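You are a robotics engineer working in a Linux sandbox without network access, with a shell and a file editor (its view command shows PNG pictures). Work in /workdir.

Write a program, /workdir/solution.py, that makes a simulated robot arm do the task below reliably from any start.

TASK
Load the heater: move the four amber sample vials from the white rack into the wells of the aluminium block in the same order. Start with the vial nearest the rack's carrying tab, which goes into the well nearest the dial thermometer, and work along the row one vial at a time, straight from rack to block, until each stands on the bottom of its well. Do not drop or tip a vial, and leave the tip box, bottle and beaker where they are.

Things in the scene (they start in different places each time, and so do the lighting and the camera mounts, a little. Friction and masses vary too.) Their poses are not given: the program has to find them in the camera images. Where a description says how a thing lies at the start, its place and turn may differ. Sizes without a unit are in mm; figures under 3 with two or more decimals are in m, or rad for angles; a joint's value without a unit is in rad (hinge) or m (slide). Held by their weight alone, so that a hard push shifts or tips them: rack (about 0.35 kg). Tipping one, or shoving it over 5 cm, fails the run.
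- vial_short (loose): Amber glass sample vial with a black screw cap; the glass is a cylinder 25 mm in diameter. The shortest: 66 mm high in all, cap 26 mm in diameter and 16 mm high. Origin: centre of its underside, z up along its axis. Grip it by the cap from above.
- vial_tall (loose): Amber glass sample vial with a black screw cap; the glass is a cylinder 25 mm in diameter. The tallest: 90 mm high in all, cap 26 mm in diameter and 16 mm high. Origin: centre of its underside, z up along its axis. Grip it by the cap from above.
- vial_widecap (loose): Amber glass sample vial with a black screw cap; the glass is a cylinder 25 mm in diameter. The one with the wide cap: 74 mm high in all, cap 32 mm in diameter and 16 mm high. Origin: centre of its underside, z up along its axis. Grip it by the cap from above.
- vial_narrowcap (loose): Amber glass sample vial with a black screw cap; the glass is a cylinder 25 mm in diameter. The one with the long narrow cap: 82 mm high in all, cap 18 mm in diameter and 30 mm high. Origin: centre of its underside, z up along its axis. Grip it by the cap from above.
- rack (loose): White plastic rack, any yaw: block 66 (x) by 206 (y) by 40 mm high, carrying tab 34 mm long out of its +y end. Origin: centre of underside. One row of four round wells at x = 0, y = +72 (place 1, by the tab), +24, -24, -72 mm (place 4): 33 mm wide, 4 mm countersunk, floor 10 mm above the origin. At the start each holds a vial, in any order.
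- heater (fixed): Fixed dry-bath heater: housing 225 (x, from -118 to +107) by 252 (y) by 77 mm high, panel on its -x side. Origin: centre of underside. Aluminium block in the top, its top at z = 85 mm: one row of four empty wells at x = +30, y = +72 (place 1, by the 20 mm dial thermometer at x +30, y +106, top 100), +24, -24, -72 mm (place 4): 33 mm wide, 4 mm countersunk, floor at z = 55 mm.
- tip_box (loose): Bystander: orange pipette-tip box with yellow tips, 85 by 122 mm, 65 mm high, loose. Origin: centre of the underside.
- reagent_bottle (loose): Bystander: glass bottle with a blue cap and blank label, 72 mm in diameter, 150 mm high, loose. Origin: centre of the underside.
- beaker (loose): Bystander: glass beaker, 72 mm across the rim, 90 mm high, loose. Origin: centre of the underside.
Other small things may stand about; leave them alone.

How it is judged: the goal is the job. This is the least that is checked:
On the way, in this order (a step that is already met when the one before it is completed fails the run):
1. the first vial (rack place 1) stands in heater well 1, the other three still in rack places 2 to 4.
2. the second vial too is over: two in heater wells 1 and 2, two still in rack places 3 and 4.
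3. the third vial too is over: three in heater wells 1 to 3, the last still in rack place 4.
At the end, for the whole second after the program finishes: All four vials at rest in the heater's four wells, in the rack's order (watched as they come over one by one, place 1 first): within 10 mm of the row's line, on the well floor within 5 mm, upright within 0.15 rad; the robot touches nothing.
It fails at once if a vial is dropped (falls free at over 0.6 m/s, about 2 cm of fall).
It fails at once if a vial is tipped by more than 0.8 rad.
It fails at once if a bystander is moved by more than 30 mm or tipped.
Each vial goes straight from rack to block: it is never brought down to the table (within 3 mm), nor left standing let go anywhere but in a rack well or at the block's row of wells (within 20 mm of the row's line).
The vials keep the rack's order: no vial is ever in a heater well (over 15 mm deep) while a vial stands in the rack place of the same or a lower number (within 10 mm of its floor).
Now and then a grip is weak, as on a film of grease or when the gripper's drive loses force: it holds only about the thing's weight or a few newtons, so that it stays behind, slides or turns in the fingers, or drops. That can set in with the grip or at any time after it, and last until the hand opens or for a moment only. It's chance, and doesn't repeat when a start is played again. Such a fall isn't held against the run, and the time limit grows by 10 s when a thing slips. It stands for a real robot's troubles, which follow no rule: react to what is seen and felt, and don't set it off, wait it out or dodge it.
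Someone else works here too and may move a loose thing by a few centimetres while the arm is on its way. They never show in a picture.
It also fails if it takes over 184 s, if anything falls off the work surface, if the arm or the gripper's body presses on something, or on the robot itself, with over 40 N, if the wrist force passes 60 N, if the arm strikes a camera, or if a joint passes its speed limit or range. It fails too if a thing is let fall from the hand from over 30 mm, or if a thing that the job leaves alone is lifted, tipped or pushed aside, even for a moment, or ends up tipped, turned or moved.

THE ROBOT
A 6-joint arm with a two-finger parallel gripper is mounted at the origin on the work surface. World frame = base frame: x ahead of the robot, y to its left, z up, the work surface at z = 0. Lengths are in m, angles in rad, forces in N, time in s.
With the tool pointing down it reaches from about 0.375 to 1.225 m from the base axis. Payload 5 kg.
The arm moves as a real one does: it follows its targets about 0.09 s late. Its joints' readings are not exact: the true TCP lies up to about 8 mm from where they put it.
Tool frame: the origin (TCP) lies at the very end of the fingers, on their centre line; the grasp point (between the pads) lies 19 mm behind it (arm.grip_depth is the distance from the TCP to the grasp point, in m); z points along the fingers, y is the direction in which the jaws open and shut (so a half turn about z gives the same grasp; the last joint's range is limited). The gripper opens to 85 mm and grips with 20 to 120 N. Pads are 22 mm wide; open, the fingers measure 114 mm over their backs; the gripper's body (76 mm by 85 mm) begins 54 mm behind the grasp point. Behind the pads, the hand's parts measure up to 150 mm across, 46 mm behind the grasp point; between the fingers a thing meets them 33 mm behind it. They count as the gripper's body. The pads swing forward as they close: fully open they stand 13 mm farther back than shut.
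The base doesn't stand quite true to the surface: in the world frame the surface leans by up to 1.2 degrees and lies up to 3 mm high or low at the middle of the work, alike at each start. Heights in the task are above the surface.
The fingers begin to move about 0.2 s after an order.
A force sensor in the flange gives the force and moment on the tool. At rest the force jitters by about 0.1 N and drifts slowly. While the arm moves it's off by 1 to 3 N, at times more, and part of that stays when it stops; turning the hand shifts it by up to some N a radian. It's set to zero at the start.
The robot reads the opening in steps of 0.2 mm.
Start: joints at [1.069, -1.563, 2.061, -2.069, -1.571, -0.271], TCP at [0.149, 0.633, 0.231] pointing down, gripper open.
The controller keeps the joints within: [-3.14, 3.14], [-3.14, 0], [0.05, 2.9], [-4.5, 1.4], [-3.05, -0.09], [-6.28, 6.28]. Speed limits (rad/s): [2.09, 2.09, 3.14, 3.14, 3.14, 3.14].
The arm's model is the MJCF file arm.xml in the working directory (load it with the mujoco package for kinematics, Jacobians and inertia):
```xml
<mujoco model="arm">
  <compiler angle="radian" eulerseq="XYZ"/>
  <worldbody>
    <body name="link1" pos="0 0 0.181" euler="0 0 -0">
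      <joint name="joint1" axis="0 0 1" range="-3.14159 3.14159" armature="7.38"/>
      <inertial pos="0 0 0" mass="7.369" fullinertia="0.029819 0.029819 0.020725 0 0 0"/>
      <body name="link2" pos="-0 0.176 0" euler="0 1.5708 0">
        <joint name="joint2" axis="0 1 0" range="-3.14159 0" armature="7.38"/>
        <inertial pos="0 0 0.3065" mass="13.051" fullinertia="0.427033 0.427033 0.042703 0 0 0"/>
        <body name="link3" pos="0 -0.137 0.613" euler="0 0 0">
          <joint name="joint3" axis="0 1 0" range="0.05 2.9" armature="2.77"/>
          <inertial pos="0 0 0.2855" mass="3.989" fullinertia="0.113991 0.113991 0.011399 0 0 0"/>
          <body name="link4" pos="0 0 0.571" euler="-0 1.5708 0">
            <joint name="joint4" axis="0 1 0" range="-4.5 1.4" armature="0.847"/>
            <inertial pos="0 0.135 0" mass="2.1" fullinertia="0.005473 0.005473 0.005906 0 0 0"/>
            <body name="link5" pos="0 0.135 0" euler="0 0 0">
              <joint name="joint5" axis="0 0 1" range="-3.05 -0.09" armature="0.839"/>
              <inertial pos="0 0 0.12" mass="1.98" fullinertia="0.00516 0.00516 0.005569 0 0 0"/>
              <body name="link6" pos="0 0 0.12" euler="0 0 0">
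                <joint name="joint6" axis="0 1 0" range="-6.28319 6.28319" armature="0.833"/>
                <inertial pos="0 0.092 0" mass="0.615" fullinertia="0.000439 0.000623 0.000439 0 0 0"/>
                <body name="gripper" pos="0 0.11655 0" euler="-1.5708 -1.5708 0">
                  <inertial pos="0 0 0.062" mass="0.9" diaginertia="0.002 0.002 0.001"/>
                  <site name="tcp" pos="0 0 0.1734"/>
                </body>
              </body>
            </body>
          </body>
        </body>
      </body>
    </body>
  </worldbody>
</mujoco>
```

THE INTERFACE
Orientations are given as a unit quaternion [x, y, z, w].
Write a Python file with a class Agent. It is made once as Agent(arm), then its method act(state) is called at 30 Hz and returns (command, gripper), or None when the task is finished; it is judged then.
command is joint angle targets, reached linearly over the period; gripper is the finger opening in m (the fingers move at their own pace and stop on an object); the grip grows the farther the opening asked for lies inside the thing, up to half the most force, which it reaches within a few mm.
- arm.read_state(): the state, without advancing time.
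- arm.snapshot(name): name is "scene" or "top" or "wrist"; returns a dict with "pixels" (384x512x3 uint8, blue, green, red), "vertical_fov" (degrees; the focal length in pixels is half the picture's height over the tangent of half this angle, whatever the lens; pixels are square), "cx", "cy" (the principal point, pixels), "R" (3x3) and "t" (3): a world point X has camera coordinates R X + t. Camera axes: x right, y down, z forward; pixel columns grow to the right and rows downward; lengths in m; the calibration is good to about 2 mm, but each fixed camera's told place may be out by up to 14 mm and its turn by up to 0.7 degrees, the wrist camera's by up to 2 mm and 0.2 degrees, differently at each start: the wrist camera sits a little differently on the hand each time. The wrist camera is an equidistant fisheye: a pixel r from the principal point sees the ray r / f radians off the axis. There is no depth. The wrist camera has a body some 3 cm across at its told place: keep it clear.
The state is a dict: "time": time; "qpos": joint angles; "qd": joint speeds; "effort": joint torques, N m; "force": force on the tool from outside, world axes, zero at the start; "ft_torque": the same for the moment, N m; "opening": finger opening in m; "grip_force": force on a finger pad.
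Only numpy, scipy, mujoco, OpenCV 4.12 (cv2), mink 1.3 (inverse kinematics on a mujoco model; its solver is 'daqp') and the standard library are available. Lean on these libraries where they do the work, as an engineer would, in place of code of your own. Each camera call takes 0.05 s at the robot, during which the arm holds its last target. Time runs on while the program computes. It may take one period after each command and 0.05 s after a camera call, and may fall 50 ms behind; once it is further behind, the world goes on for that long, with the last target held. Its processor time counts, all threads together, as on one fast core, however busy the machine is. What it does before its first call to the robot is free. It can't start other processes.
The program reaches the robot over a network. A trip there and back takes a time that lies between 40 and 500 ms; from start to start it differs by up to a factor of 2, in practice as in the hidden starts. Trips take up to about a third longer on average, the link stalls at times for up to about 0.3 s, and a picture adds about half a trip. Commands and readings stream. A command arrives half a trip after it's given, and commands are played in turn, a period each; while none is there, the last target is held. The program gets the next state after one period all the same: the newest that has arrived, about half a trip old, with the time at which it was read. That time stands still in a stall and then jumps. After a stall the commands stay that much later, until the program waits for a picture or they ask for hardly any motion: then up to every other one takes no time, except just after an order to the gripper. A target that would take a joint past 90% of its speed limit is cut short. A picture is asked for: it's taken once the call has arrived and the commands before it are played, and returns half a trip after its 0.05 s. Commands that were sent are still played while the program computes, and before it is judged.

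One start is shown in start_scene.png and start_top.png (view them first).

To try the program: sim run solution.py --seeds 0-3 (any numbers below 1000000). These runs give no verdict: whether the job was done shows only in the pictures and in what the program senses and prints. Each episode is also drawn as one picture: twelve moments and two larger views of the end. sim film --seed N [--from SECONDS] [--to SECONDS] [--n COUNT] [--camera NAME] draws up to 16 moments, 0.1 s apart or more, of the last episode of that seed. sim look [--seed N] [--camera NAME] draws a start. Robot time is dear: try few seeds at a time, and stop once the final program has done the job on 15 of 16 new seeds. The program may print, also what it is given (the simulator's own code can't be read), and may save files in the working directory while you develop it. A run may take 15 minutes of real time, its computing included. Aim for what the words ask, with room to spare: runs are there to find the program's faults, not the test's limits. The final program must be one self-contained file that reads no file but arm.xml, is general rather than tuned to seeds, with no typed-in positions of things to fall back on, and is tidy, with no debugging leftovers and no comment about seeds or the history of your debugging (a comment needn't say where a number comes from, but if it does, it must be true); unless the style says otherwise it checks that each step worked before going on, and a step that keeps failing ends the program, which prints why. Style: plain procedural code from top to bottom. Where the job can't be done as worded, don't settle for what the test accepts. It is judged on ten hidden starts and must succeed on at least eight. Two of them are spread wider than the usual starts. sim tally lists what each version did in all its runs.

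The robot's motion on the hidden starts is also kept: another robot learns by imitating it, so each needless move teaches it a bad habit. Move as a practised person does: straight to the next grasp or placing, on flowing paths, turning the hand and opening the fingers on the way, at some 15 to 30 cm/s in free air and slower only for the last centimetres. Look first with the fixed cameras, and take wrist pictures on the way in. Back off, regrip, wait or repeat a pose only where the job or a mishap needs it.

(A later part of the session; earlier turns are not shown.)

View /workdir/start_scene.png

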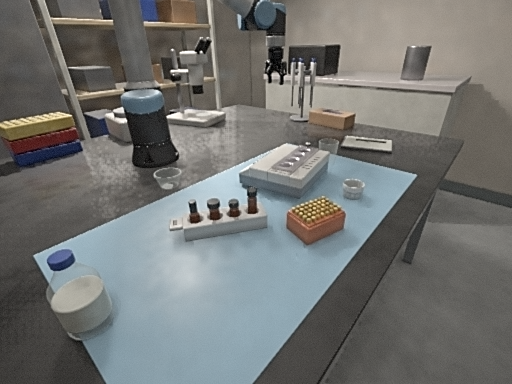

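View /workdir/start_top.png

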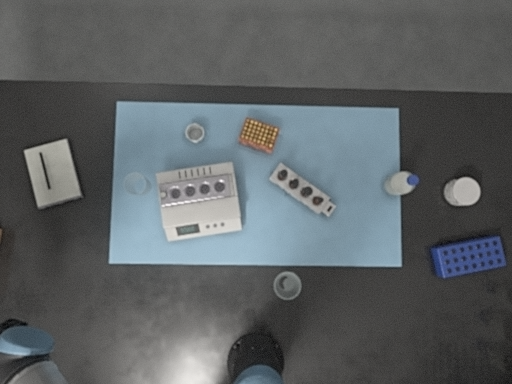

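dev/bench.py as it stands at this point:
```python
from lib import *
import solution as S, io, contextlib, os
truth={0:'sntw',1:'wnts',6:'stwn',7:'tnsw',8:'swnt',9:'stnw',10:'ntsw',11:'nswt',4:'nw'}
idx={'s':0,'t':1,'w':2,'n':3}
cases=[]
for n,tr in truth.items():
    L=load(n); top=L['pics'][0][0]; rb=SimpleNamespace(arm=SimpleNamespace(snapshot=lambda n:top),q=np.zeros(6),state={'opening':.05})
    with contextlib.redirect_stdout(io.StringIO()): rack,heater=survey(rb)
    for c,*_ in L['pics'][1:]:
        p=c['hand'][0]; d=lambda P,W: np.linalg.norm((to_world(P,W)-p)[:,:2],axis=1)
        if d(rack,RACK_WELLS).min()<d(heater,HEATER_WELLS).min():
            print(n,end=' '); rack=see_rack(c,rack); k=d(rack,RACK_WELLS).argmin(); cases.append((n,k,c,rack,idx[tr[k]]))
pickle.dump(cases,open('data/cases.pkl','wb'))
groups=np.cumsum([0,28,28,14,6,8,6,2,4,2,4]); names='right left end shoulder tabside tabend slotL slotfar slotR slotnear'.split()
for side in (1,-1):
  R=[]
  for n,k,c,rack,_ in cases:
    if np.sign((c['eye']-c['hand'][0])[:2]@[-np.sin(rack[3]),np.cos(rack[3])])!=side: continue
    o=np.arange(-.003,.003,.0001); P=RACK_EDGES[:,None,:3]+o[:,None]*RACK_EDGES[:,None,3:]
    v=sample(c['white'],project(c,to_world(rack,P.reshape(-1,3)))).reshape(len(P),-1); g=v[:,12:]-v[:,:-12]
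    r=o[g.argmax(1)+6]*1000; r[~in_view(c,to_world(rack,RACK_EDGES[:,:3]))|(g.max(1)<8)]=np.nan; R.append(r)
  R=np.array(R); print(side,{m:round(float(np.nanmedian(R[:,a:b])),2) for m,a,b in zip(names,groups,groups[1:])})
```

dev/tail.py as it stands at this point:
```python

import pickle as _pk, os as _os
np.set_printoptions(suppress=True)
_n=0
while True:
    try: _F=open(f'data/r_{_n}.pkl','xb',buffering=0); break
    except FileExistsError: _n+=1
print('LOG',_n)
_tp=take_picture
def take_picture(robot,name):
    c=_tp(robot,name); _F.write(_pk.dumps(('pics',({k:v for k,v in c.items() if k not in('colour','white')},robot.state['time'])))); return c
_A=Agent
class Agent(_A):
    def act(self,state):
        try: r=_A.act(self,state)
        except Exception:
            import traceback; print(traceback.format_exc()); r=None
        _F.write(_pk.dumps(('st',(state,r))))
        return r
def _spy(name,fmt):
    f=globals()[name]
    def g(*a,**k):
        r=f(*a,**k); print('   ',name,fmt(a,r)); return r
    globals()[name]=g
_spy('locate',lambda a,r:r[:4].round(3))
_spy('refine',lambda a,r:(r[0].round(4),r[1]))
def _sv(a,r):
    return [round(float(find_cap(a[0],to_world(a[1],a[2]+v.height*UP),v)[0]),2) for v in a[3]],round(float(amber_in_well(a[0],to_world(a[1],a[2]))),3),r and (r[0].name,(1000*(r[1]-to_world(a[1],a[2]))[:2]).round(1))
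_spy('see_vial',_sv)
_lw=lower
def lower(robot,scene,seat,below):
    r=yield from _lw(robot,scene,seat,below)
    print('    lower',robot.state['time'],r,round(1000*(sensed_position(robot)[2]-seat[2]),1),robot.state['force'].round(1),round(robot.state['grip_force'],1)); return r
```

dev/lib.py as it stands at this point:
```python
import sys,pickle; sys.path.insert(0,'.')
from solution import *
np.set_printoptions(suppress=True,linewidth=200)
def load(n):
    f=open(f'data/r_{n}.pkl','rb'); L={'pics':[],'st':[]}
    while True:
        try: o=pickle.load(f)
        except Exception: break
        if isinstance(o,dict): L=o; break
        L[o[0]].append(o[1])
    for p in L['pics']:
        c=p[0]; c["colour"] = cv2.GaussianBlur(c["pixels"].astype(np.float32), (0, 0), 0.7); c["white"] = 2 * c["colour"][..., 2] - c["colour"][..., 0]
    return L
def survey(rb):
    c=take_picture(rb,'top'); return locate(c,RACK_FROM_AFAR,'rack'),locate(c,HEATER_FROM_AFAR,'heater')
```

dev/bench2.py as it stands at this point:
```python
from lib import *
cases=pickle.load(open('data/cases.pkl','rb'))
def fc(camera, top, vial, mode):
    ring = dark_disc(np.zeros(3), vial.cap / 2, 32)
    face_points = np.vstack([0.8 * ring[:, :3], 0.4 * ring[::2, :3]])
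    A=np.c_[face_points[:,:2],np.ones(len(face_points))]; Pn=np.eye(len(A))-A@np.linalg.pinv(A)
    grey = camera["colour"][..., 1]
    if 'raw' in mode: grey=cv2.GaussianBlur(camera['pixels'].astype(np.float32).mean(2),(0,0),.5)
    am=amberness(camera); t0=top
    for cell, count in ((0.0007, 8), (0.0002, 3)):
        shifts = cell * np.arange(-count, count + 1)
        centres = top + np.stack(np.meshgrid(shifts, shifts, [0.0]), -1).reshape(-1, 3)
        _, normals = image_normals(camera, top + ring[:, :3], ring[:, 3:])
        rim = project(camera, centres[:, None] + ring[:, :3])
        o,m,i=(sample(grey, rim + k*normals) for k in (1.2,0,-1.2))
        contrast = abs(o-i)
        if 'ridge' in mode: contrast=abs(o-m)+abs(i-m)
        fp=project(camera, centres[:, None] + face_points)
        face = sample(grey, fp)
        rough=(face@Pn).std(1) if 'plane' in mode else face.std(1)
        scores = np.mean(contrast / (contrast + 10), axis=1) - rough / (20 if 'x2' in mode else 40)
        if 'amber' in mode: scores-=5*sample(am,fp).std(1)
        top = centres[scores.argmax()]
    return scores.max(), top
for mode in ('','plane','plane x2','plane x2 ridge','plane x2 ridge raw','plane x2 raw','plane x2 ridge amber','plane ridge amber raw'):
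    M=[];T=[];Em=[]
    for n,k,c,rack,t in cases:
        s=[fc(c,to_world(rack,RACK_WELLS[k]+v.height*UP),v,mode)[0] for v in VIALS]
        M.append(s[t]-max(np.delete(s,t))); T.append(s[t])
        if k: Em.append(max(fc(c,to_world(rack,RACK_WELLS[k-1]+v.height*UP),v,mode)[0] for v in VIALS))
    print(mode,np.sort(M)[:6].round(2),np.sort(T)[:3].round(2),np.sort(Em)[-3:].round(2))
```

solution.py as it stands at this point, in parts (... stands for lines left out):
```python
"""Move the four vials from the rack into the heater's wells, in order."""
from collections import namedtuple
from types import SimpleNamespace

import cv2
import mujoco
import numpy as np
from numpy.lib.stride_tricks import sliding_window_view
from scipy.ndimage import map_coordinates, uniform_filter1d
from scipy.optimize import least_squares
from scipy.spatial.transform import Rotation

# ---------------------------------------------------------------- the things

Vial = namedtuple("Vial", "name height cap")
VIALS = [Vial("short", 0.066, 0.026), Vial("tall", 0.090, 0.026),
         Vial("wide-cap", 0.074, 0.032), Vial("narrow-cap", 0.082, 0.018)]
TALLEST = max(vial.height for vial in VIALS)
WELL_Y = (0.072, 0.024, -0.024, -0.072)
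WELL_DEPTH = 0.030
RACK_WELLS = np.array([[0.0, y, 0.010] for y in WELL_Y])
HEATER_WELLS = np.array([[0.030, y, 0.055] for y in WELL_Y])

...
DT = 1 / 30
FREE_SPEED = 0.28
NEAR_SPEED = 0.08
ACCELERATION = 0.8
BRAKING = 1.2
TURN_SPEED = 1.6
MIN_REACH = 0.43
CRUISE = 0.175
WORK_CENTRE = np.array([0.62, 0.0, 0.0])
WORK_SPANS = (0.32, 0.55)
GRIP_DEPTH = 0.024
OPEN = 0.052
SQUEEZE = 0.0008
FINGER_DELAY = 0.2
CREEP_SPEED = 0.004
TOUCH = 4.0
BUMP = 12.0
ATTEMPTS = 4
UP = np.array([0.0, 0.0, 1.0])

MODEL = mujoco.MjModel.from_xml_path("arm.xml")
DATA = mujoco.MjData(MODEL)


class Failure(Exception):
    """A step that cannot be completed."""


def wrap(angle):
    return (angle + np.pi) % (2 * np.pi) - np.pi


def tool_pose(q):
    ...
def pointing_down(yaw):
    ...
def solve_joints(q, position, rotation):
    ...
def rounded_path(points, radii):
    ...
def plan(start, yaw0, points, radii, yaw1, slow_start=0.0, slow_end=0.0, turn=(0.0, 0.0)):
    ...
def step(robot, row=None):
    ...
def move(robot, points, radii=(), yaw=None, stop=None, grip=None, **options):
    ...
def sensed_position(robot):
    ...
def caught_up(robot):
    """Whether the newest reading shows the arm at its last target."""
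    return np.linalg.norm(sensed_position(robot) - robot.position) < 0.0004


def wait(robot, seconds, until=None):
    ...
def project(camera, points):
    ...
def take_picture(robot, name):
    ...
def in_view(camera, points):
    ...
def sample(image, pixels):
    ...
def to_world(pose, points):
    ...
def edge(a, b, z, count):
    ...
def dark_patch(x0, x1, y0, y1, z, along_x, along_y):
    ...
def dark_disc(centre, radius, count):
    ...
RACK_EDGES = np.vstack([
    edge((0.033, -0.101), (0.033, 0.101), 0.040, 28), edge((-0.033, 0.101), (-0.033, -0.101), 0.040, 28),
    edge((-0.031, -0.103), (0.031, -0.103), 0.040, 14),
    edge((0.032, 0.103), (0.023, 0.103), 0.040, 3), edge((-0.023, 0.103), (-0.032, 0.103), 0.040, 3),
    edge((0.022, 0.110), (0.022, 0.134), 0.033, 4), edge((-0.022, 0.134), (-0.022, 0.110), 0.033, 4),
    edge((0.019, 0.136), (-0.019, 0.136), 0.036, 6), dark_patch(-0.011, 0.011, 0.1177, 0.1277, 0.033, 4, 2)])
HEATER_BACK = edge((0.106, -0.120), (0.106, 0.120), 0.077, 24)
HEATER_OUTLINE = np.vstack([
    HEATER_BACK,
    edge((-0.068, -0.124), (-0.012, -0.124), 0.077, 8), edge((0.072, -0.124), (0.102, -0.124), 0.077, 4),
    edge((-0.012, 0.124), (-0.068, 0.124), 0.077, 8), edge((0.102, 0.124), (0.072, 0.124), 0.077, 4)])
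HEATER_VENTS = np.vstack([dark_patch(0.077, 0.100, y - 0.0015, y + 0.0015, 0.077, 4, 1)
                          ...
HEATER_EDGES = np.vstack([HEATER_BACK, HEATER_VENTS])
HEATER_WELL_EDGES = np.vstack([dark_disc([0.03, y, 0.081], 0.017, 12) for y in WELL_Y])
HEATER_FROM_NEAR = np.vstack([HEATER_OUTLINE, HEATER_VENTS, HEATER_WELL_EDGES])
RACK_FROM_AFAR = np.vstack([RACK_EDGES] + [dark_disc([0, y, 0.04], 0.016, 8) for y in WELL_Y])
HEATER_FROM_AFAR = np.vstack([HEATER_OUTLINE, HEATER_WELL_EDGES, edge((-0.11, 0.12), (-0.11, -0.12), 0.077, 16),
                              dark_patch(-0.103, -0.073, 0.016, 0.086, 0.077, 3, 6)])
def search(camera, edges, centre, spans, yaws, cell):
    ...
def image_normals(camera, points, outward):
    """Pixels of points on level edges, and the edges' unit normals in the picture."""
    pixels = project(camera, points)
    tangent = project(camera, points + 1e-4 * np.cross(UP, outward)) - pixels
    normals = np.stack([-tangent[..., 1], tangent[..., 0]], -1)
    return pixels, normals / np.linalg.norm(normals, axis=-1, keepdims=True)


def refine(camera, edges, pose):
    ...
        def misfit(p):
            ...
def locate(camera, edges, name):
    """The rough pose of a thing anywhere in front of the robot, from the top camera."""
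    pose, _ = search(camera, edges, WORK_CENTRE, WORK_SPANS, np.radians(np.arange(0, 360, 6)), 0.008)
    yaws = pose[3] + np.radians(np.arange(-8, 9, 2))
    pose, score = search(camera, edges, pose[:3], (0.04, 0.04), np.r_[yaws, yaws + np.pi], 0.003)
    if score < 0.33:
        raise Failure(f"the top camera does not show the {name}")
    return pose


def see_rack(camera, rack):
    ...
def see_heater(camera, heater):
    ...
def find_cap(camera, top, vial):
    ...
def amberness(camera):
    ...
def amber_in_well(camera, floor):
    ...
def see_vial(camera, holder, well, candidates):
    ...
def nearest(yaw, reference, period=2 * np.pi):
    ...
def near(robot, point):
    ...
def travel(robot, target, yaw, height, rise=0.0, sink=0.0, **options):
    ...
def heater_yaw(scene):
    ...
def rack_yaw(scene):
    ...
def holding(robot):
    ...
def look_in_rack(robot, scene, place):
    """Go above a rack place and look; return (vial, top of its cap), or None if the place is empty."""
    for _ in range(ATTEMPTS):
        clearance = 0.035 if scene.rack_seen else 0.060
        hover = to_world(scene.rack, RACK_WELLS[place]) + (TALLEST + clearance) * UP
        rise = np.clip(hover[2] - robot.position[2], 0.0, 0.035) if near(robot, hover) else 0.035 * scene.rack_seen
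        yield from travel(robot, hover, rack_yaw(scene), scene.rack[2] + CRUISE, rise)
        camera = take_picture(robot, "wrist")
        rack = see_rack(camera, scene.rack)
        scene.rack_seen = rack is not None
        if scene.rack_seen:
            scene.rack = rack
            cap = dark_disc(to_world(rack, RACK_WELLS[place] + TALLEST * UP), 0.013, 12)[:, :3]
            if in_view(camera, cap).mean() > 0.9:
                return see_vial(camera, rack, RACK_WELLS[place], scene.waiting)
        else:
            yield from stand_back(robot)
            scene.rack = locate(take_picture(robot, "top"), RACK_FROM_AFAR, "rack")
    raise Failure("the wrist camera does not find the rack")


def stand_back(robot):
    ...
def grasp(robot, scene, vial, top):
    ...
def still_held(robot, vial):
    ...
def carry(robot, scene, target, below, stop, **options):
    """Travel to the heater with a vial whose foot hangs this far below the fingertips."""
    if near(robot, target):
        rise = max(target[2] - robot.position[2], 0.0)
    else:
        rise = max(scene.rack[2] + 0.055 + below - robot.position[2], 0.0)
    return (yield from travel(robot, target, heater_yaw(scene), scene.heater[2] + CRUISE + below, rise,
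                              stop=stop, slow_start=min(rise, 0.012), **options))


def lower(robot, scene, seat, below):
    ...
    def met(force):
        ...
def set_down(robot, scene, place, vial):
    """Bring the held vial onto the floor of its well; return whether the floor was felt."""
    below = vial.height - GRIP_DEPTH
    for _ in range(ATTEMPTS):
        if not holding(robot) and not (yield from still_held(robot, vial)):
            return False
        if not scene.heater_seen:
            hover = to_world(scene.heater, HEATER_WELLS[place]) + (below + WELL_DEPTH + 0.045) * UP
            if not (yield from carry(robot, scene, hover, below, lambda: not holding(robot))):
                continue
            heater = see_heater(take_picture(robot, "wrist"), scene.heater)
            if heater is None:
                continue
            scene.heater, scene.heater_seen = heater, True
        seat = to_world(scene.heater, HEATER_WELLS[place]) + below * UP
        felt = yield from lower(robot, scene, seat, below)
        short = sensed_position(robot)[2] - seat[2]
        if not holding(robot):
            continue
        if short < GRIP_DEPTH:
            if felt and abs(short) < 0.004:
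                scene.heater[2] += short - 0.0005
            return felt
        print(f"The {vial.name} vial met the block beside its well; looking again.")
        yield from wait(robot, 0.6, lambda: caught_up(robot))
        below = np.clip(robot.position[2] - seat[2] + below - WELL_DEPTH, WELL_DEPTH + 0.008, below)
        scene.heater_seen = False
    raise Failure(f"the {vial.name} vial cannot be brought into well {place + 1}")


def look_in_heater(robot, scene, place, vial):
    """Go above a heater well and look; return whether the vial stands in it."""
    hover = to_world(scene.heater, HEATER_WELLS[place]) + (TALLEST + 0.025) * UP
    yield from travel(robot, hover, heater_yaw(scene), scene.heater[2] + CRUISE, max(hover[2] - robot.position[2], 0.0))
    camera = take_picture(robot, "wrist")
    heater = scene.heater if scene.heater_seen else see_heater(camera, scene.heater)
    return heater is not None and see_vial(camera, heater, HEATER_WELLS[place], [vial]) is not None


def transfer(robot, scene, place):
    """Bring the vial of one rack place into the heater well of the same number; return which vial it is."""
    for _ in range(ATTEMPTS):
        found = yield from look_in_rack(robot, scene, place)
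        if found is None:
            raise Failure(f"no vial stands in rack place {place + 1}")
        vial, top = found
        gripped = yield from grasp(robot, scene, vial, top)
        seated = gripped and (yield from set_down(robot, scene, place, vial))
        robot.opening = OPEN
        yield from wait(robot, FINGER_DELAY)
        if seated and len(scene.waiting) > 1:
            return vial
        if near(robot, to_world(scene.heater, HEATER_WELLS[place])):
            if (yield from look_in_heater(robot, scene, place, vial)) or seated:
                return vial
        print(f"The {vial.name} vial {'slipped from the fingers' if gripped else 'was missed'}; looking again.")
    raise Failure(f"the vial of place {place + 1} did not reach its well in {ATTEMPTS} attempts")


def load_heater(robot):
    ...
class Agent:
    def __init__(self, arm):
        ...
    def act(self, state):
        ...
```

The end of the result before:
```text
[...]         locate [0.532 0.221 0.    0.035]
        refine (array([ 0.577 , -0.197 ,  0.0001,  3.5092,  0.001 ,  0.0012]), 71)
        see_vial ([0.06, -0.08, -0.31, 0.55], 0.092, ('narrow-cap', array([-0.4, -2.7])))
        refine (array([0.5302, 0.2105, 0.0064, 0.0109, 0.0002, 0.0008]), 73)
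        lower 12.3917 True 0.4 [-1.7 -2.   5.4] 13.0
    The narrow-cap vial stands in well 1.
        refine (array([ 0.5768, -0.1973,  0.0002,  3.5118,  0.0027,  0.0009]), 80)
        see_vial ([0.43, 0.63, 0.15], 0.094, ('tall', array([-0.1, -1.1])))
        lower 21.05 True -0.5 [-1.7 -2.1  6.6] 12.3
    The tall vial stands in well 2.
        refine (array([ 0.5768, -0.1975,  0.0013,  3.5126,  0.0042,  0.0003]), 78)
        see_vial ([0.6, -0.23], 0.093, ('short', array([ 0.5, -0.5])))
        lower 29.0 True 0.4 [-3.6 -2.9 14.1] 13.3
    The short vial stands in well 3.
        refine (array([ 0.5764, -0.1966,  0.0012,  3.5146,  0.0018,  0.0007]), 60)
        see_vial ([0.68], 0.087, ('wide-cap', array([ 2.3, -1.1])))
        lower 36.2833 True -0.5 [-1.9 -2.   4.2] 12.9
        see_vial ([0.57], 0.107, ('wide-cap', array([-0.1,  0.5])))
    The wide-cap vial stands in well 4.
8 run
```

```bash
cd /workdir; sed -i 's/np.arange(-.003,.003,.0001)/np.arange(-.005,.005,.0001)/' dev/bench.py; python dev/bench.py | tail -1; cat > dev/grips.py <<'E'
from lib import *
for n in sys.argv[1:]:
    S=[s for s in load(n)['st'] if s[1]]; out=[]; cur=[]
    for st,r in S:
        if r[1]<.04 :
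            z=tool_pose(st['qpos'])[0][2]
            if z>.14: cur.append(st['grip_force'])
        elif cur: out.append((round(min(cur),1),round(max(cur),1))); cur=[]
    print(n,out)
E
python dev/grips.py $(seq 0 19)
```

```text
-1 {'right': 0.0, 'left': 0.0, 'end': 0.0, 'shoulder': -0.1, 'tabside': 0.15, 'tabend': -0.15, 'slotL': 0.2, 'slotfar': 3.0, 'slotR': -0.05, 'slotnear': -3.25}
0 [(58.8, 58.8), (58.5, 58.5), (58.8, 58.8), (59.2, 59.2)]
1 [(12.3, 12.4), (22.9, 23.0), (34.2, 34.2), (55.0, 55.1)]
2 [(12.0, 12.0), (11.9, 11.9)]
3 []
4 [(12.9, 12.9)]
5 [(11.6, 11.6), (11.7, 11.7)]
6 [(12.0, 12.0), (11.9, 11.9), (12.4, 12.4), (12.1, 12.1)]
7 [(11.5, 11.5), (11.8, 11.8), (11.4, 11.4), (12.0, 12.0)]
8 [(11.9, 11.9), (12.2, 12.2), (12.2, 12.3), (11.8, 11.8)]
9 [(11.4, 11.4), (11.4, 11.4), (11.9, 11.9), (11.9, 11.9)]
10 [(12.8, 12.8), (12.1, 12.1), (12.0, 12.0), (12.7, 12.7)]
11 [(12.4, 12.4), (11.8, 11.8), (12.2, 12.2), (11.8, 11.8)]
12 [(11.6, 11.6), (11.4, 11.4), (12.0, 12.1), (11.8, 11.8)]
13 [(12.4, 12.4), (11.9, 11.9), (11.9, 11.9), (11.9, 11.9)]
14 [(11.4, 11.4), (11.4, 11.4), (11.8, 11.8), (11.5, 11.5)]
15 [(11.7, 11.7), (12.2, 12.2), (11.4, 11.4), (12.2, 12.2)]
16 [(12.2, 12.2), (11.7, 11.7), (11.5, 11.5), (11.6, 11.6)]
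17 [(11.8, 11.8), (11.4, 11.4), (12.1, 12.1), (11.8, 11.8)]
18 [(11.4, 11.5), (11.5, 11.5), (11.6, 11.6), (12.0, 12.0)]
19 [(12.4, 12.4), (11.8, 11.8), (12.0, 12.0), (12.5, 12.5)]
```

```bash
cd /workdir; cat > solution.py <<'E'
"""Move the four vials from the rack into the heater's wells, in order.

The top camera gives rough poses of the rack and the heater. The wrist camera
refines them on the way in, relative to the hand, so that errors in the joint
readings cancel. Each vial is then lowered until the floor of its well is felt.

Everything that moves the arm is a generator yielding one command per period.
Units are metres, radians, newtons and seconds.
"""
from collections import namedtuple
from types import SimpleNamespace

import cv2
import mujoco
import numpy as np
from numpy.lib.stride_tricks import sliding_window_view
from scipy.ndimage import map_coordinates, uniform_filter1d
from scipy.optimize import least_squares
from scipy.spatial.transform import Rotation

Vial = namedtuple("Vial", "name height cap")
VIALS = [Vial("short", 0.066, 0.026), Vial("tall", 0.090, 0.026),
         Vial("wide-cap", 0.074, 0.032), Vial("narrow-cap", 0.082, 0.018)]
TALLEST = max(vial.height for vial in VIALS)
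WELL_Y = (0.072, 0.024, -0.024, -0.072)
WELL_DEPTH = 0.030
RACK_WELLS = np.array([[0.0, y, 0.010] for y in WELL_Y])      # centres of the floors
HEATER_WELLS = np.array([[0.030, y, 0.055] for y in WELL_Y])
WORK_CENTRE = np.array([0.62, 0.0, 0.0])                      # the region searched by the top camera
WORK_SPANS = (0.32, 0.55)

DT = 1 / 30
FREE_SPEED = 0.28
NEAR_SPEED = 0.065
CREEP_SPEED = 0.004
TURN_SPEED = 1.6
ACCELERATION = 0.8
BRAKING = 1.2
MIN_REACH = 0.43      # long moves bend outward to stay this far from the base
CRUISE = 0.18         # height of the fingertips, or of a carried vial's foot, in transit

OPEN = 0.052
FINGER_DELAY = 0.2
GRIP_DEPTH = 0.024    # of the fingertips below the top of the cap
SQUEEZE = 0.0008      # a light grip: a vial that meets something slides in the pads before the force gets high
FIRM = 3.0            # the least pad force of a sound grip
TOUCH = 4.0           # upward force that marks the floor of a well
BUMP = 12.0           # upward force that stops a descent
ATTEMPTS = 4

UP = np.array([0.0, 0.0, 1.0])
MODEL = mujoco.MjModel.from_xml_path("arm.xml")
DATA = mujoco.MjData(MODEL)


class Failure(Exception):
    """A step that cannot be completed."""


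# ---------------------------------------------------------------- moving

def nearest(angle, reference, period=2 * np.pi):
    """The equivalent of angle that lies nearest to reference."""
    return reference + (angle - reference + period / 2) % period - period / 2


def tool_pose(q):
    DATA.qpos[:] = q
    mujoco.mj_kinematics(MODEL, DATA)
    return DATA.site_xpos[0].copy(), DATA.site_xmat[0].reshape(3, 3).copy()


def solve_joints(q, position, yaw):
    """Joint angles near q that put the tool at position, pointing down."""
    c, s = np.cos(yaw), np.sin(yaw)
    rotation = np.array([[c, s, 0.0], [s, -c, 0.0], [0.0, 0.0, -1.0]])
    jacobian = np.zeros((6, 6))
    for _ in range(3):
        p, r = tool_pose(q)
        mujoco.mj_comPos(MODEL, DATA)
        mujoco.mj_jacSite(MODEL, DATA, jacobian[:3], jacobian[3:], 0)
        error = np.r_[position - p, Rotation.from_matrix(rotation @ r.T).as_rotvec()]
        q = q + np.linalg.solve(jacobian, error)
    return q


def rounded_path(points, radii):
    """Evenly spaced points along a polyline, each corner rounded from (before, after) it; and their arc lengths."""
    points = np.asarray(points)
    parts = [points[:1]]
    u = np.linspace(0, 1, 100)[:, None]
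    for i, corner_radii in enumerate(radii, 1):
        ends = []
        for j, radius in zip((i - 1, i + 1), corner_radii):
            leg = points[j] - points[i]
            share = 1.0 if j in (0, len(points) - 1) else 0.5
            ends.append(points[i] + leg * min(share, radius / (np.linalg.norm(leg) + 1e-9)))
        parts.append((1 - u) ** 2 * ends[0] + 2 * u * (1 - u) * points[i] + u ** 2 * ends[1])
    path = np.vstack(parts + [points[-1:]])
    s = np.r_[0, np.cumsum(np.linalg.norm(np.diff(path, axis=0), axis=1) + 1e-9)]
    even = np.linspace(0, s[-1], max(int(s[-1] / 0.001), 20))
    return np.column_stack([np.interp(even, s, column) for column in path.T]), even


def plan(points, radii, yaws, no_turn=(0.0, 0.0), slow_start=0.0, slow_end=0.0):
    """One row (x, y, z, yaw) per period. The options are lengths at the start and the end of the path."""
    path, s = rounded_path(points, radii)
    ds, length = s[1], s[-1]
    turning = max(length - sum(no_turn), 0.3 * length)
    turned = np.clip((s - min(no_turn[0], length - turning)) / turning, 0, 1)
    yaw = yaws[0] + (yaws[1] - yaws[0]) * uniform_filter1d(turned, len(s) // 12, mode="nearest")
    yaw[[0, -1]] = yaws
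    bend = np.linalg.norm(np.gradient(np.gradient(path, ds, axis=0), ds, axis=0), axis=1)
    speed = np.min([np.where((s < slow_start) | (length - s < slow_end), NEAR_SPEED, FREE_SPEED),
                    np.sqrt(ACCELERATION / (bend + 1e-6)),
                    TURN_SPEED / (abs(np.gradient(yaw, ds)) + 1e-6)], axis=0)
    if slow_end:
        speed = np.minimum(speed, 0.012 + 6 * (length - s))
    speed[[0, -1]] = 0.0
    for order in (range(len(s)), range(len(s) - 1, -1, -1)):
        for i, j in zip(order, order[1:]):
            speed[j] = min(speed[j], np.sqrt(speed[i] ** 2 + 2 * ACCELERATION * ds))
    times = np.r_[0, np.cumsum(2 * ds / (speed[1:] + speed[:-1]))]
    ticks = np.arange(-1, times[-1] / DT + 3) * DT
    rows = np.column_stack([np.interp(ticks, times, column) for column in (*path.T, yaw)])
    return uniform_filter1d(rows, 5, axis=0, mode="nearest")


def step(robot, row):
    """Command one period: row is (x, y, z, yaw)."""
    robot.position, robot.yaw = np.array(row[:3]), row[3]
    robot.q = solve_joints(robot.q, robot.position, robot.yaw)
    yield robot.q, robot.opening


def wait(robot, seconds, until=lambda: False):
    for _ in range(round(seconds / DT)):
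        if until():
            return
        yield robot.q, robot.opening


def move(robot, points, radii, yaw, stop=lambda: False, grip=None, **options):
    """Follow a path, the jaws starting for grip as it ends. Brake and return False if stop() turns true."""
    rows = plan([robot.position, *points], radii, (robot.yaw, yaw), **options)
    for i, row in enumerate(rows):
        if grip is not None and (len(rows) - i) * DT <= FINGER_DELAY:
            robot.opening = grip
        yield from step(robot, row)
        if stop():
            speed = np.linalg.norm(row[:3] - rows[max(i - 1, 0), :3]) / DT
            for ahead in i + np.cumsum(np.linspace(1, 0, 2 + int(speed / BRAKING / DT))[1:]):
                yield from step(robot, [np.interp(ahead, np.arange(len(rows)), column) for column in rows.T])
            return False
    return True


def travel(robot, target, yaw, height, rise=0.035, sink=0.0, **options):
    """Up to height, across and down to target in one flowing move, plumb over the first rise and the last sink."""
    start = robot.position
    height = max(0.0 if above(robot, target) else height, start[2], target[2] + sink)
    rise = min(rise, height - start[2])
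    points = [np.r_[start[:2], height], np.r_[target[:2], height], target]
    radii = [(height - start[2] - rise, 0.08), (0.08, height - target[2] - sink)]
    middle = (points[0] + points[1]) / 2
    if np.hypot(*middle[:2]) < MIN_REACH and np.linalg.norm(points[1] - points[0]) > 0.4:
        middle[:2] *= (MIN_REACH + 0.03) / np.hypot(*middle[:2])
        points.insert(1, middle)
        radii.insert(1, (0.3, 0.3))
    base_turn = np.arctan2(target[1], target[0]) - np.arctan2(start[1], start[0])
    yaw = nearest(yaw, robot.yaw + base_turn)
    return (yield from move(robot, points, radii, yaw, no_turn=(rise, sink), **options))


def above(robot, point):
    return np.linalg.norm((point - robot.position)[:2]) < 0.035


def sensed_position(robot):
    return tool_pose(robot.state["qpos"])[0]


def caught_up(robot):
    """Whether the newest reading shows the arm at its last target."""
    return np.linalg.norm(sensed_position(robot) - robot.position) < 0.0004


def holding(robot):
    return robot.state["grip_force"] > 0.05


# ---------------------------------------------------------------- edge models
# A model has one row per edge point, in the thing's own frame: the point, and
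# the level normal that points to the whiter side.

def edge(a, b, z, count):
    """A straight edge whose whiter side lies left of the way from a to b."""
    way = np.subtract(b, a)
    along = way / np.linalg.norm(way)
    points = a + np.outer((np.arange(count) + 0.5) / count, way)
    return np.array([[x, y, z, -along[1], along[0], 0.0] for x, y in points])


def dark_patch(x0, x1, y0, y1, z, along_x, along_y):
    return np.vstack([edge((x0, y0), (x0, y1), z, along_y), edge((x0, y1), (x1, y1), z, along_x),
                      edge((x1, y1), (x1, y0), z, along_y), edge((x1, y0), (x0, y0), z, along_x)])


def circle(centre, radius, count):
    angles = np.arange(count) * 2 * np.pi / count
    return centre + radius * np.column_stack([np.cos(angles), np.sin(angles), np.zeros(count)])


def dark_disc(centre, radius, count):
    return np.hstack([circle(centre, radius, count), circle(0.0, 1.0, count)])


RACK_BLOCK = np.vstack([
    edge((0.033, -0.101), (0.033, 0.101), 0.040, 28), edge((-0.033, 0.101), (-0.033, -0.101), 0.040, 28),
    edge((0.032, 0.103), (0.023, 0.103), 0.040, 3), edge((-0.023, 0.103), (-0.032, 0.103), 0.040, 3),
    edge((-0.031, -0.103), (0.031, -0.103), 0.040, 14)])
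RACK_TAB = np.vstack([
    edge((0.0215, 0.110), (0.0215, 0.134), 0.036, 4), edge((-0.0215, 0.134), (-0.0215, 0.110), 0.036, 4),
    edge((0.019, 0.136), (-0.019, 0.136), 0.036, 6), dark_patch(-0.011, 0.011, 0.119, 0.129, 0.038, 4, 2)])
RACK_EDGES = np.vstack([RACK_BLOCK, RACK_TAB])
RACK_FROM_AFAR = np.vstack([RACK_EDGES] + [dark_disc([0.0, y, 0.040], 0.016, 8) for y in WELL_Y])

HEATER_BACK = edge((0.106, -0.120), (0.106, 0.120), 0.077, 24)
HEATER_FRONT = edge((-0.110, 0.120), (-0.110, -0.120), 0.077, 16)
HEATER_SIDES = np.vstack([
    edge((-0.068, -0.124), (-0.012, -0.124), 0.077, 8), edge((0.072, -0.124), (0.102, -0.124), 0.077, 4),
    edge((-0.012, 0.124), (-0.068, 0.124), 0.077, 8), edge((0.102, 0.124), (0.072, 0.124), 0.077, 4)])
HEATER_DISPLAY = dark_patch(-0.103, -0.073, 0.016, 0.086, 0.077, 3, 6)
HEATER_RIMS = np.vstack([dark_disc([0.030, y, 0.081], 0.017, 12) for y in WELL_Y])
HEATER_VENTS = np.vstack([dark_patch(0.077, 0.100, y - 0.0015, y + 0.0015, 0.077, 4, 1)
                          for y in np.linspace(-0.05, 0.05, 6)])
HEATER_EDGES = np.vstack([HEATER_BACK, HEATER_VENTS])  # the shiny rims and rounded sides are too vague to fit to
HEATER_FROM_NEAR = np.vstack([HEATER_EDGES, HEATER_SIDES, HEATER_RIMS])
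HEATER_FROM_AFAR = np.vstack([HEATER_BACK, HEATER_FRONT, HEATER_SIDES, HEATER_RIMS, HEATER_DISPLAY])


# ---------------------------------------------------------------- seeing

def take_picture(robot, name):
    camera = dict(robot.arm.snapshot(name), fisheye=name == "wrist")
    blue, green, red = cv2.split(cv2.GaussianBlur(camera["pixels"].astype(np.float32), (0, 0), 0.7))
    camera.update(grey=green, white=2 * red - blue, amber=(red - green) / (red + green + 20),
                  eye=-camera["R"].T @ camera["t"], hand=tool_pose(robot.q), opening=robot.state["opening"])
    return camera


def project(camera, points):
    x = points @ camera["R"].T + camera["t"]
    focal = camera["pixels"].shape[0] / 2 / np.tan(np.radians(camera["vertical_fov"]) / 2)
    off_axis = np.hypot(x[..., :1], x[..., 1:2]) + 1e-12
    radius = np.arctan2(off_axis, x[..., 2:]) if camera["fisheye"] else off_axis / x[..., 2:]
    return x[..., :2] / off_axis * radius * focal + [camera["cx"], camera["cy"]]


def in_view(camera, points):
    """Which points lie inside the picture and, for the wrist camera, are not hidden by the hand."""
    pixels = project(camera, points)
    height, width = camera["pixels"].shape[:2]
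    seen = np.all((pixels > 4) & (pixels < [width - 5, height - 5]), axis=-1)
    if camera["fisheye"]:
        tcp, rotation = camera["hand"]
        eye, ray = (camera["eye"] - tcp) @ rotation, (points - camera["eye"]) @ rotation
        for face in (0.016, -0.012):  # the near and the far side of the fingers, along the tool's x
            hit = eye + ray * ((face - eye[0]) / np.minimum(ray[..., :1], -1e-9))
            outside, ahead = abs(hit[..., 1]) - camera["opening"] / 2, hit[..., 2]
            pad = (outside > -0.004) & (outside < 0.018) & (ahead < 0.005)
            linkage = (outside > -0.004) & (ahead < -0.012)
            palm = (face > 0) & (ahead < -0.070)
            seen &= ~(pad | linkage | palm)
    return seen


def sample(image, pixels):
    return map_coordinates(image, [pixels[..., 1], pixels[..., 0]], order=1, mode="nearest")


def image_normals(camera, points, normals):
    """Pixels of points on level edges, and the edges' unit normals in the picture."""
    pixels = project(camera, points)
    tangents = project(camera, points + 1e-4 * np.cross(UP, normals)) - pixels
    across = np.stack([-tangents[..., 1], tangents[..., 0]], -1)
    return pixels, across / np.linalg.norm(across, axis=-1, keepdims=True)


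def to_world(pose, points):
    """A pose is x, y, z, yaw, and the lean about the world's x and y axes."""
    rotation = Rotation.from_rotvec([pose[4], pose[5], 0]) * Rotation.from_rotvec([0, 0, pose[3]])
    return points @ rotation.as_matrix().T + pose[:3]


def search(camera, edges, centre, spans, yaws, cell):
    """Try an edge model at every yaw and every place on a grid; return the best pose and its score (0 to 1)."""
    margin = int(np.hypot(edges[:, 0], edges[:, 1]).max() / cell) + 2
    half = np.round(np.array(spans) / cell).astype(int)
    axes = [c + cell * np.arange(-n - margin, n + margin + 1) for c, n in zip(centre, half)]
    grid = np.stack(np.meshgrid(*axes, [centre[2] + np.median(edges[:, 2])], indexing="ij"), -1)[:, :, 0]
    view = cv2.remap(camera["white"], project(camera, grid).astype(np.float32), None, cv2.INTER_LINEAR)
    slope = np.array(np.gradient(cv2.GaussianBlur(view, (0, 0), 0.6)))
    slope *= in_view(camera, grid) / (np.hypot(*slope) + 12)
    windows = sliding_window_view(slope, tuple(2 * half + 1), axis=(1, 2))
    best_pose, best_score = None, -1.0
    for yaw in yaws:
        turn = np.array([[np.cos(yaw), np.sin(yaw)], [-np.sin(yaw), np.cos(yaw)]])
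        i, j = (np.round(edges[:, :2] @ turn / cell).astype(int) + margin).T
        scores = np.tensordot((edges[:, 3:5] @ turn).T.astype(np.float32), windows[:, i, j], 2) / len(edges)
        if scores.max() > best_score:
            shift = (np.array(np.unravel_index(scores.argmax(), scores.shape)) - half) * cell
            best_pose, best_score = np.r_[centre[:2] + shift, centre[2], yaw, 0.0, 0.0], scores.max()
    return best_pose, best_score


def refine(camera, edges, pose):
    """Fit a nearly right pose to the picture's edges; None if too few edge points agree with it."""
    prior, sigma = pose, np.array([0.02, 0.02, 0.01, 0.1, 0.004, 0.004])
    for reach in (5.0, 3.0, 1.5):
        points = to_world(pose, edges[:, :3])
        pixels, normals = image_normals(camera, points, to_world(pose, edges[:, 3:]) - pose[:3])
        offsets = np.arange(-reach, reach + 0.01, 0.25)
        lines = pixels[:, None] + offsets[:, None] * normals[:, None]
        rise = (sample(camera["white"], lines + 0.75 * normals[:, None])
                - sample(camera["white"], lines - 0.75 * normals[:, None]))
        peak = rise.argmax(axis=1)
        good = in_view(camera, points) & (rise.max(axis=1) > 8) & (peak > 0) & (peak < len(offsets) - 1)
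        found = (pixels + offsets[peak, None] * normals)[good]

        def misses(p):
            return np.sum((project(camera, to_world(p, edges[good, :3])) - found) * normals[good], axis=1)

        pose = least_squares(lambda p: np.r_[np.arcsinh(2 * misses(p)), (p - prior) / sigma],
                             pose, x_scale=0.001, max_nfev=10).x
    return pose if np.sum(abs(misses(pose)) < 0.8) >= 30 else None


def locate(camera, edges, name):
    """The rough pose of a thing anywhere in front of the robot, from the top camera."""
    pose, _ = search(camera, edges, WORK_CENTRE, WORK_SPANS, np.radians(np.arange(0, 360, 6)), 0.008)
    yaws = pose[3] + np.radians(np.arange(-8, 9, 2))
    pose, score = search(camera, edges, pose[:3], (0.04, 0.04), np.r_[yaws, yaws + np.pi], 0.003)
    if score < 0.33:
        raise Failure(f"the top camera does not show the {name}")
    return pose


def see_rack(camera, scene):
    """The rack's pose in a wrist picture, even if it has been moved by some centimetres; or None."""
    yaws = scene.rack[3] + np.radians(np.arange(-30, 31, 2))
    pose, _ = search(camera, RACK_EDGES, scene.rack[:3], (0.07, 0.07), yaws, 0.002)
    if scene.rack_seen and np.linalg.norm(pose[:2] - scene.rack[:2]) < 0.008 and abs(pose[3] - scene.rack[3]) < 0.04:
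        pose = np.r_[scene.rack[:4], 0.0, 0.0]  # unmoved: the last fit is the better start
    return refine(camera, RACK_EDGES, pose)


def see_heater(camera, scene):
    """The heater's pose in a wrist picture, or None."""
    yaws = scene.heater[3] + np.radians(np.arange(-6, 7))
    pose, _ = search(camera, HEATER_FROM_NEAR, scene.heater[:3], (0.036, 0.036), yaws, 0.0015)
    return refine(camera, HEATER_EDGES, pose)


def find_cap(camera, top, vial, span):
    """The best match near top for the vial's cap, a sharp rim round a smoothly shaded face: (score, centre)."""
    rim = circle(0.0, vial.cap / 2, 32)
    face = np.vstack([0.8 * rim, 0.4 * rim[::2]])
    shading = np.c_[face[:, :2], np.ones(len(face))]
    unshade = np.eye(len(face)) - shading @ np.linalg.pinv(shading)
    for cell, count in ((0.0007, round(span / 0.0007)), (0.0002, 3)):
        shifts = cell * np.arange(-count, count + 1)
        centres = top + np.stack(np.meshgrid(shifts, shifts, [0.0]), -1).reshape(-1, 1, 3)
        _, normals = image_normals(camera, top + rim, rim)
        pixels = project(camera, centres + rim)
        contrast = abs(sample(camera["grey"], pixels + normals) - sample(camera["grey"], pixels - normals))
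        roughness = (sample(camera["grey"], project(camera, centres + face)) @ unshade).std(axis=1)
        scores = np.mean(contrast / (contrast + 10), axis=1) - roughness / 20
        top = centres[scores.argmax(), 0]
    return scores.max(), top


def glass_in_well(camera, floor):
    """Whether the mouth of a well shows more amber than its surroundings."""
    rings = np.array([circle(floor + WELL_DEPTH * UP, r, 32) for r in (0.007, 0.010, 0.013, 0.016, 0.023)])
    amber = sample(camera["amber"], project(camera, rings))
    return np.percentile(amber[:-1], 95) - np.median(amber[-1]) > 0.012


def see_vial(camera, floor, candidates, least_score):
    """Which of the candidates stands on this floor, and the top of its cap; None if none does."""
    span = 0.006 if len(candidates) > 1 else 0.010
    matches = [(*find_cap(camera, floor + vial.height * UP, vial, span), vial) for vial in candidates]
    score, top, vial = max(matches, key=lambda match: match[0])
    return (vial, top) if score > 0.55 or (score > least_score and glass_in_well(camera, floor)) else None


# ---------------------------------------------------------------- the job

def heater_yaw(scene):
    """Jaws across the row of wells, the camera over those still to be filled."""
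    return scene.heater[3] - np.pi / 2


def rack_yaw(scene, reference):
    """Jaws across the row of vials, whichever way round is nearer to reference."""
    return nearest(scene.rack[3] + np.pi / 2, reference, np.pi)


def look_in_rack(robot, scene, place):
    """Go above a rack place and look; return (vial, top of its cap), or None if the place is empty."""
    for _ in range(ATTEMPTS):
        clearance = 0.035 if scene.rack_seen else 0.055
        hover = to_world(scene.rack, RACK_WELLS[place]) + (TALLEST + clearance) * UP
        yaw = rack_yaw(scene, robot.yaw if scene.rack_seen else heater_yaw(scene))
        yield from travel(robot, hover, yaw, scene.rack[2] + CRUISE)
        camera = take_picture(robot, "wrist")
        rack = see_rack(camera, scene)
        scene.rack_seen = rack is not None
        if rack is None:
            print("The rack is not where it was; standing back to look from above.")
            yield from travel(robot, robot.home, robot.yaw, robot.home[2])
            scene.rack = locate(take_picture(robot, "top"), RACK_FROM_AFAR, "rack")
            continue
        scene.rack = rack
        floor = to_world(rack, RACK_WELLS[place])
        if in_view(camera, circle(floor + TALLEST * UP, 0.013, 12)).mean() > 0.8:
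            return see_vial(camera, floor, scene.waiting, 0.25)
    raise Failure(f"the wrist camera gets no clear view of rack place {place + 1}")


def look_in_heater(robot, scene, place, vial):
    """Go above a heater well and look; return whether the vial stands in it."""
    hover = to_world(scene.heater, HEATER_WELLS[place]) + (TALLEST + 0.025) * UP
    yield from travel(robot, hover, heater_yaw(scene), scene.heater[2] + CRUISE)
    camera = take_picture(robot, "wrist")
    heater = scene.heater if scene.heater_seen else see_heater(camera, scene)
    return heater is not None and see_vial(camera, to_world(heater, HEATER_WELLS[place]), [vial], 0.1) is not None


def grasp(robot, scene, vial, top):
    """Go down round the cap and close on it; return whether the grip is sound."""
    aside = np.linalg.norm((top - robot.position)[:2])
    corner = np.r_[top[:2], min(top[2] + 0.015 + 1.5 * aside, robot.position[2])]
    free = robot.state["force"][2]
    robot.opening = OPEN
    arrived = yield from move(robot, [corner, top - GRIP_DEPTH * UP], [(0.02, corner[2] - top[2] - 0.003)],
                              rack_yaw(scene, robot.yaw), stop=lambda: robot.state["force"][2] - free > BUMP,
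                              grip=vial.cap - SQUEEZE, no_turn=(0.0, 0.03), slow_end=0.02)
    if not arrived:
        return False
    yield from wait(robot, 1.5, lambda: robot.state["grip_force"] > FIRM)
    return robot.state["grip_force"] > FIRM and abs(robot.state["opening"] - vial.cap) < 0.003


def still_held(robot, vial):
    """After the pads have gone slack, pinch to tell a weak grip from empty fingers."""
    robot.opening = vial.cap - 0.007
    yield from wait(robot, 1.2, lambda: robot.state["opening"] < vial.cap - 0.004 or robot.state["grip_force"] > FIRM)
    robot.opening = vial.cap - SQUEEZE
    return robot.state["opening"] >= vial.cap - 0.004


def carry(robot, scene, target, below, stop, **options):
    """Travel to the heater with a vial whose foot hangs this far below the fingertips."""
    in_well = robot.position[2] - below < scene.rack[2] + WELL_DEPTH
    return (yield from travel(robot, target, heater_yaw(scene), scene.heater[2] + CRUISE + below, WELL_DEPTH + 0.015,
                              stop=stop, slow_start=0.008 if in_well else 0.0, **options))


def lower(robot, scene, seat, below):
    """Carry the vial down its well until it meets something or is lost.

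    Returns whether it was felt to meet something, and how far above seat it last moved freely.
    """
    plumb = WELL_DEPTH + 0.025
    free_forces, free_height = [robot.state["force"][2]], plumb

    def blocked(limit):
        nonlocal free_height
        offset, force = sensed_position(robot) - seat, robot.state["force"][2]
        if offset[2] > plumb or np.hypot(*offset[:2]) > 0.01:
            free_forces.append(force)
        elif force - np.median(free_forces[-8:]) > limit:
            return True
        else:
            free_height = offset[2]
        return not holding(robot)

    if not (yield from carry(robot, scene, seat - 0.001 * UP, below, lambda: blocked(BUMP),
                             sink=plumb, slow_end=WELL_DEPTH + 0.003)):
        return True, free_height
    yield from wait(robot, 1.2, lambda: (blocked(BUMP) or caught_up(robot) or (free_height < 0.003 and blocked(TOUCH))))
    while not blocked(TOUCH) and robot.position[2] > seat[2] - 0.006:
        yield from step(robot, np.r_[robot.position - CREEP_SPEED * DT * UP, robot.yaw])
    return blocked(TOUCH), free_height


def set_down(robot, scene, place, vial):
    """Bring the held vial onto the floor of its well; return whether that floor was felt."""
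    below = vial.height - GRIP_DEPTH
    for _ in range(ATTEMPTS):
        if not holding(robot) and not (yield from still_held(robot, vial)):
            return False
        if not scene.heater_seen:
            hover = to_world(scene.heater, HEATER_WELLS[place]) + (below + WELL_DEPTH + 0.045) * UP
            if not (yield from carry(robot, scene, hover, below, lambda: not holding(robot))):
                continue
            heater = see_heater(take_picture(robot, "wrist"), scene)
            if heater is None:
                continue
            scene.heater, scene.heater_seen = heater, True
        seat = to_world(scene.heater, HEATER_WELLS[place]) + below * UP
        felt, free_height = yield from lower(robot, scene, seat, below)
        if not holding(robot):
            continue
        if free_height < GRIP_DEPTH:  # a vial that has slid down the pads meets the floor early, by at most this
            error = sensed_position(robot)[2] - seat[2]
            if felt and free_height < 0.004:
                scene.heater[2] += error - 0.0005  # the next floor will be about as far off
            return felt
        print(f"The {vial.name} vial met the block beside its well; looking again.")
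        pushed_up = seat[2] + WELL_DEPTH - robot.position[2]
        below = np.clip(below - pushed_up, WELL_DEPTH + 0.008, below)
        scene.heater_seen = False
    raise Failure(f"the {vial.name} vial cannot be brought into well {place + 1}")


def transfer(robot, scene, place):
    """Bring the vial of one rack place into the heater well of the same number; return which vial it is."""
    for _ in range(ATTEMPTS):
        found = yield from look_in_rack(robot, scene, place)
        if found is None:
            raise Failure(f"vial {place + 1} stands neither in its rack place nor in its well")
        vial, top = found
        gripped = yield from grasp(robot, scene, vial, top)
        seated = gripped and (yield from set_down(robot, scene, place, vial))
        robot.opening = OPEN
        yield from wait(robot, FINGER_DELAY)
        at_well = above(robot, to_world(scene.heater, HEATER_WELLS[place]))
        if seated or (at_well and (yield from look_in_heater(robot, scene, place, vial))):
            return vial
        print(f"The {vial.name} vial {'slipped from the fingers' if gripped else 'was not gripped'}; looking again.")
    raise Failure(f"vial {place + 1} did not reach its well in {ATTEMPTS} attempts")


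def load_heater(robot):
    robot.q, robot.opening = robot.state["qpos"].copy(), robot.state["opening"]
    robot.home, rotation = tool_pose(robot.q)
    robot.position, robot.yaw = robot.home, np.arctan2(rotation[1, 0], rotation[0, 0])
    camera = take_picture(robot, "top")
    scene = SimpleNamespace(rack=locate(camera, RACK_FROM_AFAR, "rack"), rack_seen=False,
                            heater=locate(camera, HEATER_FROM_AFAR, "heater"), heater_seen=False,
                            waiting=list(VIALS))
    for place in range(len(VIALS)):
        vial = yield from transfer(robot, scene, place)
        scene.waiting.remove(vial)
        print(f"The {vial.name} vial is set down in well {place + 1}.")
    if not (yield from look_in_heater(robot, scene, place, vial)):
        raise Failure("the last vial does not show in its well")
    print("The heater is loaded.")


class Agent:
    def __init__(self, arm):
        self.robot = SimpleNamespace(arm=arm)
        self.steps = load_heater(self.robot)

    def act(self, state):
        self.robot.state = state
        try:
            return next(self.steps, None)
        except Failure as reason:
            print(f"Stopped: {reason}.")
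            return None
E
python - <<'E'
s=open('dev/tail.py').read()
s=s[:s.index("_spy('locate'")].replace("('colour','white')","('grey','amber','white')")
s+='''_spy('locate',lambda a,r:r[:4].round(3))
_spy('refine',lambda a,r:r if r is None else r.round(4))
_spy('see_vial',lambda a,r:([round(float(find_cap(a[0],a[1]+v.height*UP,v,.006)[0]),2) for v in a[2]],r and (r[0].name,(1000*(r[1]-a[1])[:2]).round(1))))
_lw=lower
def lower(robot,scene,seat,below):
    r=yield from _lw(robot,scene,seat,below)
    print('    lower',robot.state['time'],r[0],round(r[1]*1000,1),round(1000*(sensed_position(robot)[2]-seat[2]),1),robot.state['force'].round(1),round(robot.state['grip_force'],1)); return r
'''
open('dev/tail.py','w').write(s)
s=open('dev/lib.py').read()
s=s.replace('''c["white"] = 2''','''c["grey"]=c["colour"][...,1].copy(); c["amber"]=(c["colour"][...,2]-c["grey"])/(c["colour"][...,2]+c["grey"]+20); c["white"] = 2''')
open('dev/lib.py','w').write(s)
s=open('dev/bench.py').read()
s=s.replace("print(n,end=' '); rack=see_rack(c,rack);","rack=see_rack(c,SimpleNamespace(rack=rack,rack_seen=rack[2]!=0)); print(n,rack.round(4));").replace("[0,28,28,14,6,","[0,28,28,6,14,").replace("end shoulder","shoulder end").replace("4:'nw'}","4:'nw',14:'stwn',12:'stwn',15:'swtn',13:'wsnt',16:'wnts',17:'stwn',18:'tsnw',19:'ntsw'}")
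s+='''
M=[]
for n,k,c,rack,t in cases:
    f=to_world(rack,RACK_WELLS[k]); sc=[find_cap(c,f+v.height*UP,v,.006)[0] for v in VIALS]; M.append((round(sc[t]-max(np.delete(sc,t)),2),n,int(k),glass_in_well(c,f)))
print(sorted(M)[:6],all(m[3] for m in M))
'''
open('dev/bench.py','w').write(s)
E
python dev/bench.py | tail -40
python - <<'E'
from solution import *
for pts,r in (([[.5,0,.1]]*4,[(0,.08),(.08,0)]),([[.5,0,.1],[.5,0,.1],[.5,0.0003,.1],[.5,0.0003,.1]],[(0,.08),(.08,0)])):
    p=plan(pts,r,(0,0.01)); print(p.shape,np.isfinite(p).all(),p[-1])
E
```

```text
11 [0.559  0.152  0.0041 3.3176 0.0052 0.0003]
11 [ 0.5588  0.1527  0.0042  3.3191  0.0019 -0.0006]
4 [ 0.6535  0.1611  0.0019  3.6482 -0.0012 -0.0003]
4 [0.6536 0.1614 0.0025 3.6477 0.0005 0.0006]
14 [ 0.5502 -0.1563  0.0022  4.2618  0.0002  0.0012]
14 [ 0.5499 -0.1565  0.0028  4.2627  0.0006  0.0018]
14 [ 0.5498 -0.1567  0.0032  4.2622  0.0017  0.0019]
14 [ 0.5495 -0.1568  0.0038  4.2626  0.0002 -0.0003]
12 [ 0.5338 -0.1104  0.0016  4.7786  0.0004  0.0002]
12 [ 0.5327 -0.111   0.0022  4.7794  0.0004  0.0001]
12 [ 0.5327 -0.1114  0.0025  4.7783  0.0001 -0.001 ]
12 [ 0.5327 -0.1119  0.0028  4.7783 -0.0001 -0.0002]
15 [ 0.5801 -0.1472  0.0007  2.2563 -0.0001 -0.0002]
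15 [ 0.581  -0.1461  0.0014  2.2543 -0.0011  0.0011]
15 [ 0.5808 -0.1458  0.0013  2.2544 -0.0019  0.002 ]
15 [ 0.5804 -0.1456  0.0018  2.2551 -0.0003  0.    ]
13 [0.4354 0.2728 0.008  3.417  0.0014 0.0002]
13 [0.4354 0.2713 0.0077 3.4196 0.0037 0.0008]
13 [0.435  0.2722 0.0086 3.4194 0.007  0.0007]
13 [0.4346 0.2728 0.0081 3.4189 0.0028 0.0012]
16 [ 0.5478 -0.1538  0.0026  5.3223  0.0004  0.0001]
16 [ 0.5476 -0.1543  0.0026  5.3223 -0.0011  0.001 ]
16 [ 0.5474 -0.1549  0.0027  5.3224  0.0001 -0.    ]
16 [ 0.5472 -0.1554  0.0026  5.322  -0.0005 -0.    ]
17 [ 0.5834  0.1836  0.006   5.4457  0.0026 -0.0016]
17 [ 0.5836  0.1838  0.006   5.4479  0.0023 -0.0022]
17 [ 0.5831  0.1828  0.0067  5.4481  0.0021 -0.0023]
17 [ 0.5832  0.1822  0.0067  5.4471  0.0019 -0.0022]
17 [ 0.5834  0.1816  0.0065  5.4462  0.001  -0.0009]
18 [ 0.6086 -0.2575  0.0012  3.6544 -0.0014 -0.0007]
18 [ 0.6085 -0.2578  0.0007  3.656  -0.0017 -0.0007]
18 [ 0.6085 -0.2582  0.0012  3.6552 -0.0022 -0.0017]
18 [ 0.6087 -0.2587  0.0019  3.6563 -0.0007 -0.0007]
19 [ 0.5771 -0.1971  0.0004  3.5099  0.0002  0.0005]
19 [ 0.5768 -0.1974  0.0002  3.5116  0.002   0.0007]
19 [ 0.5767 -0.1973  0.001   3.5118  0.0054  0.0009]
19 [ 0.5764 -0.1966  0.0012  3.5148  0.0019  0.0008]
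1 {'right': 0.0, 'left': 0.0, 'shoulder': -0.6, 'end': 0.0, 'tabside': -0.1, 'tabend': 0.0, 'slotL': -0.1, 'slotfar': -1.8, 'slotR': -0.15, 'slotnear': 1.45}
-1 {'right': 0.0, 'left': 0.0, 'shoulder': -0.7, 'end': 0.0, 'tabside': -0.1, 'tabend': -0.4, 'slotL': -0.4, 'slotfar': -1.1, 'slotR': 0.0, 'slotnear': 0.7}
[(np.float64(0.08), 14, 2, np.True_), (np.float64(0.09), 18, 0, np.True_), (np.float64(0.11), 9, 3, np.True_), (np.float64(0.11), 14, 1, np.True_), (np.float64(0.12), 7, 3, np.True_), (np.float64(0.14), 10, 3, np.True_)] False
(5, 4) True [0.5  0.   0.1  0.01]
(6, 4) True [5.e-01 3.e-04 1.e-01 1.e-02]
```

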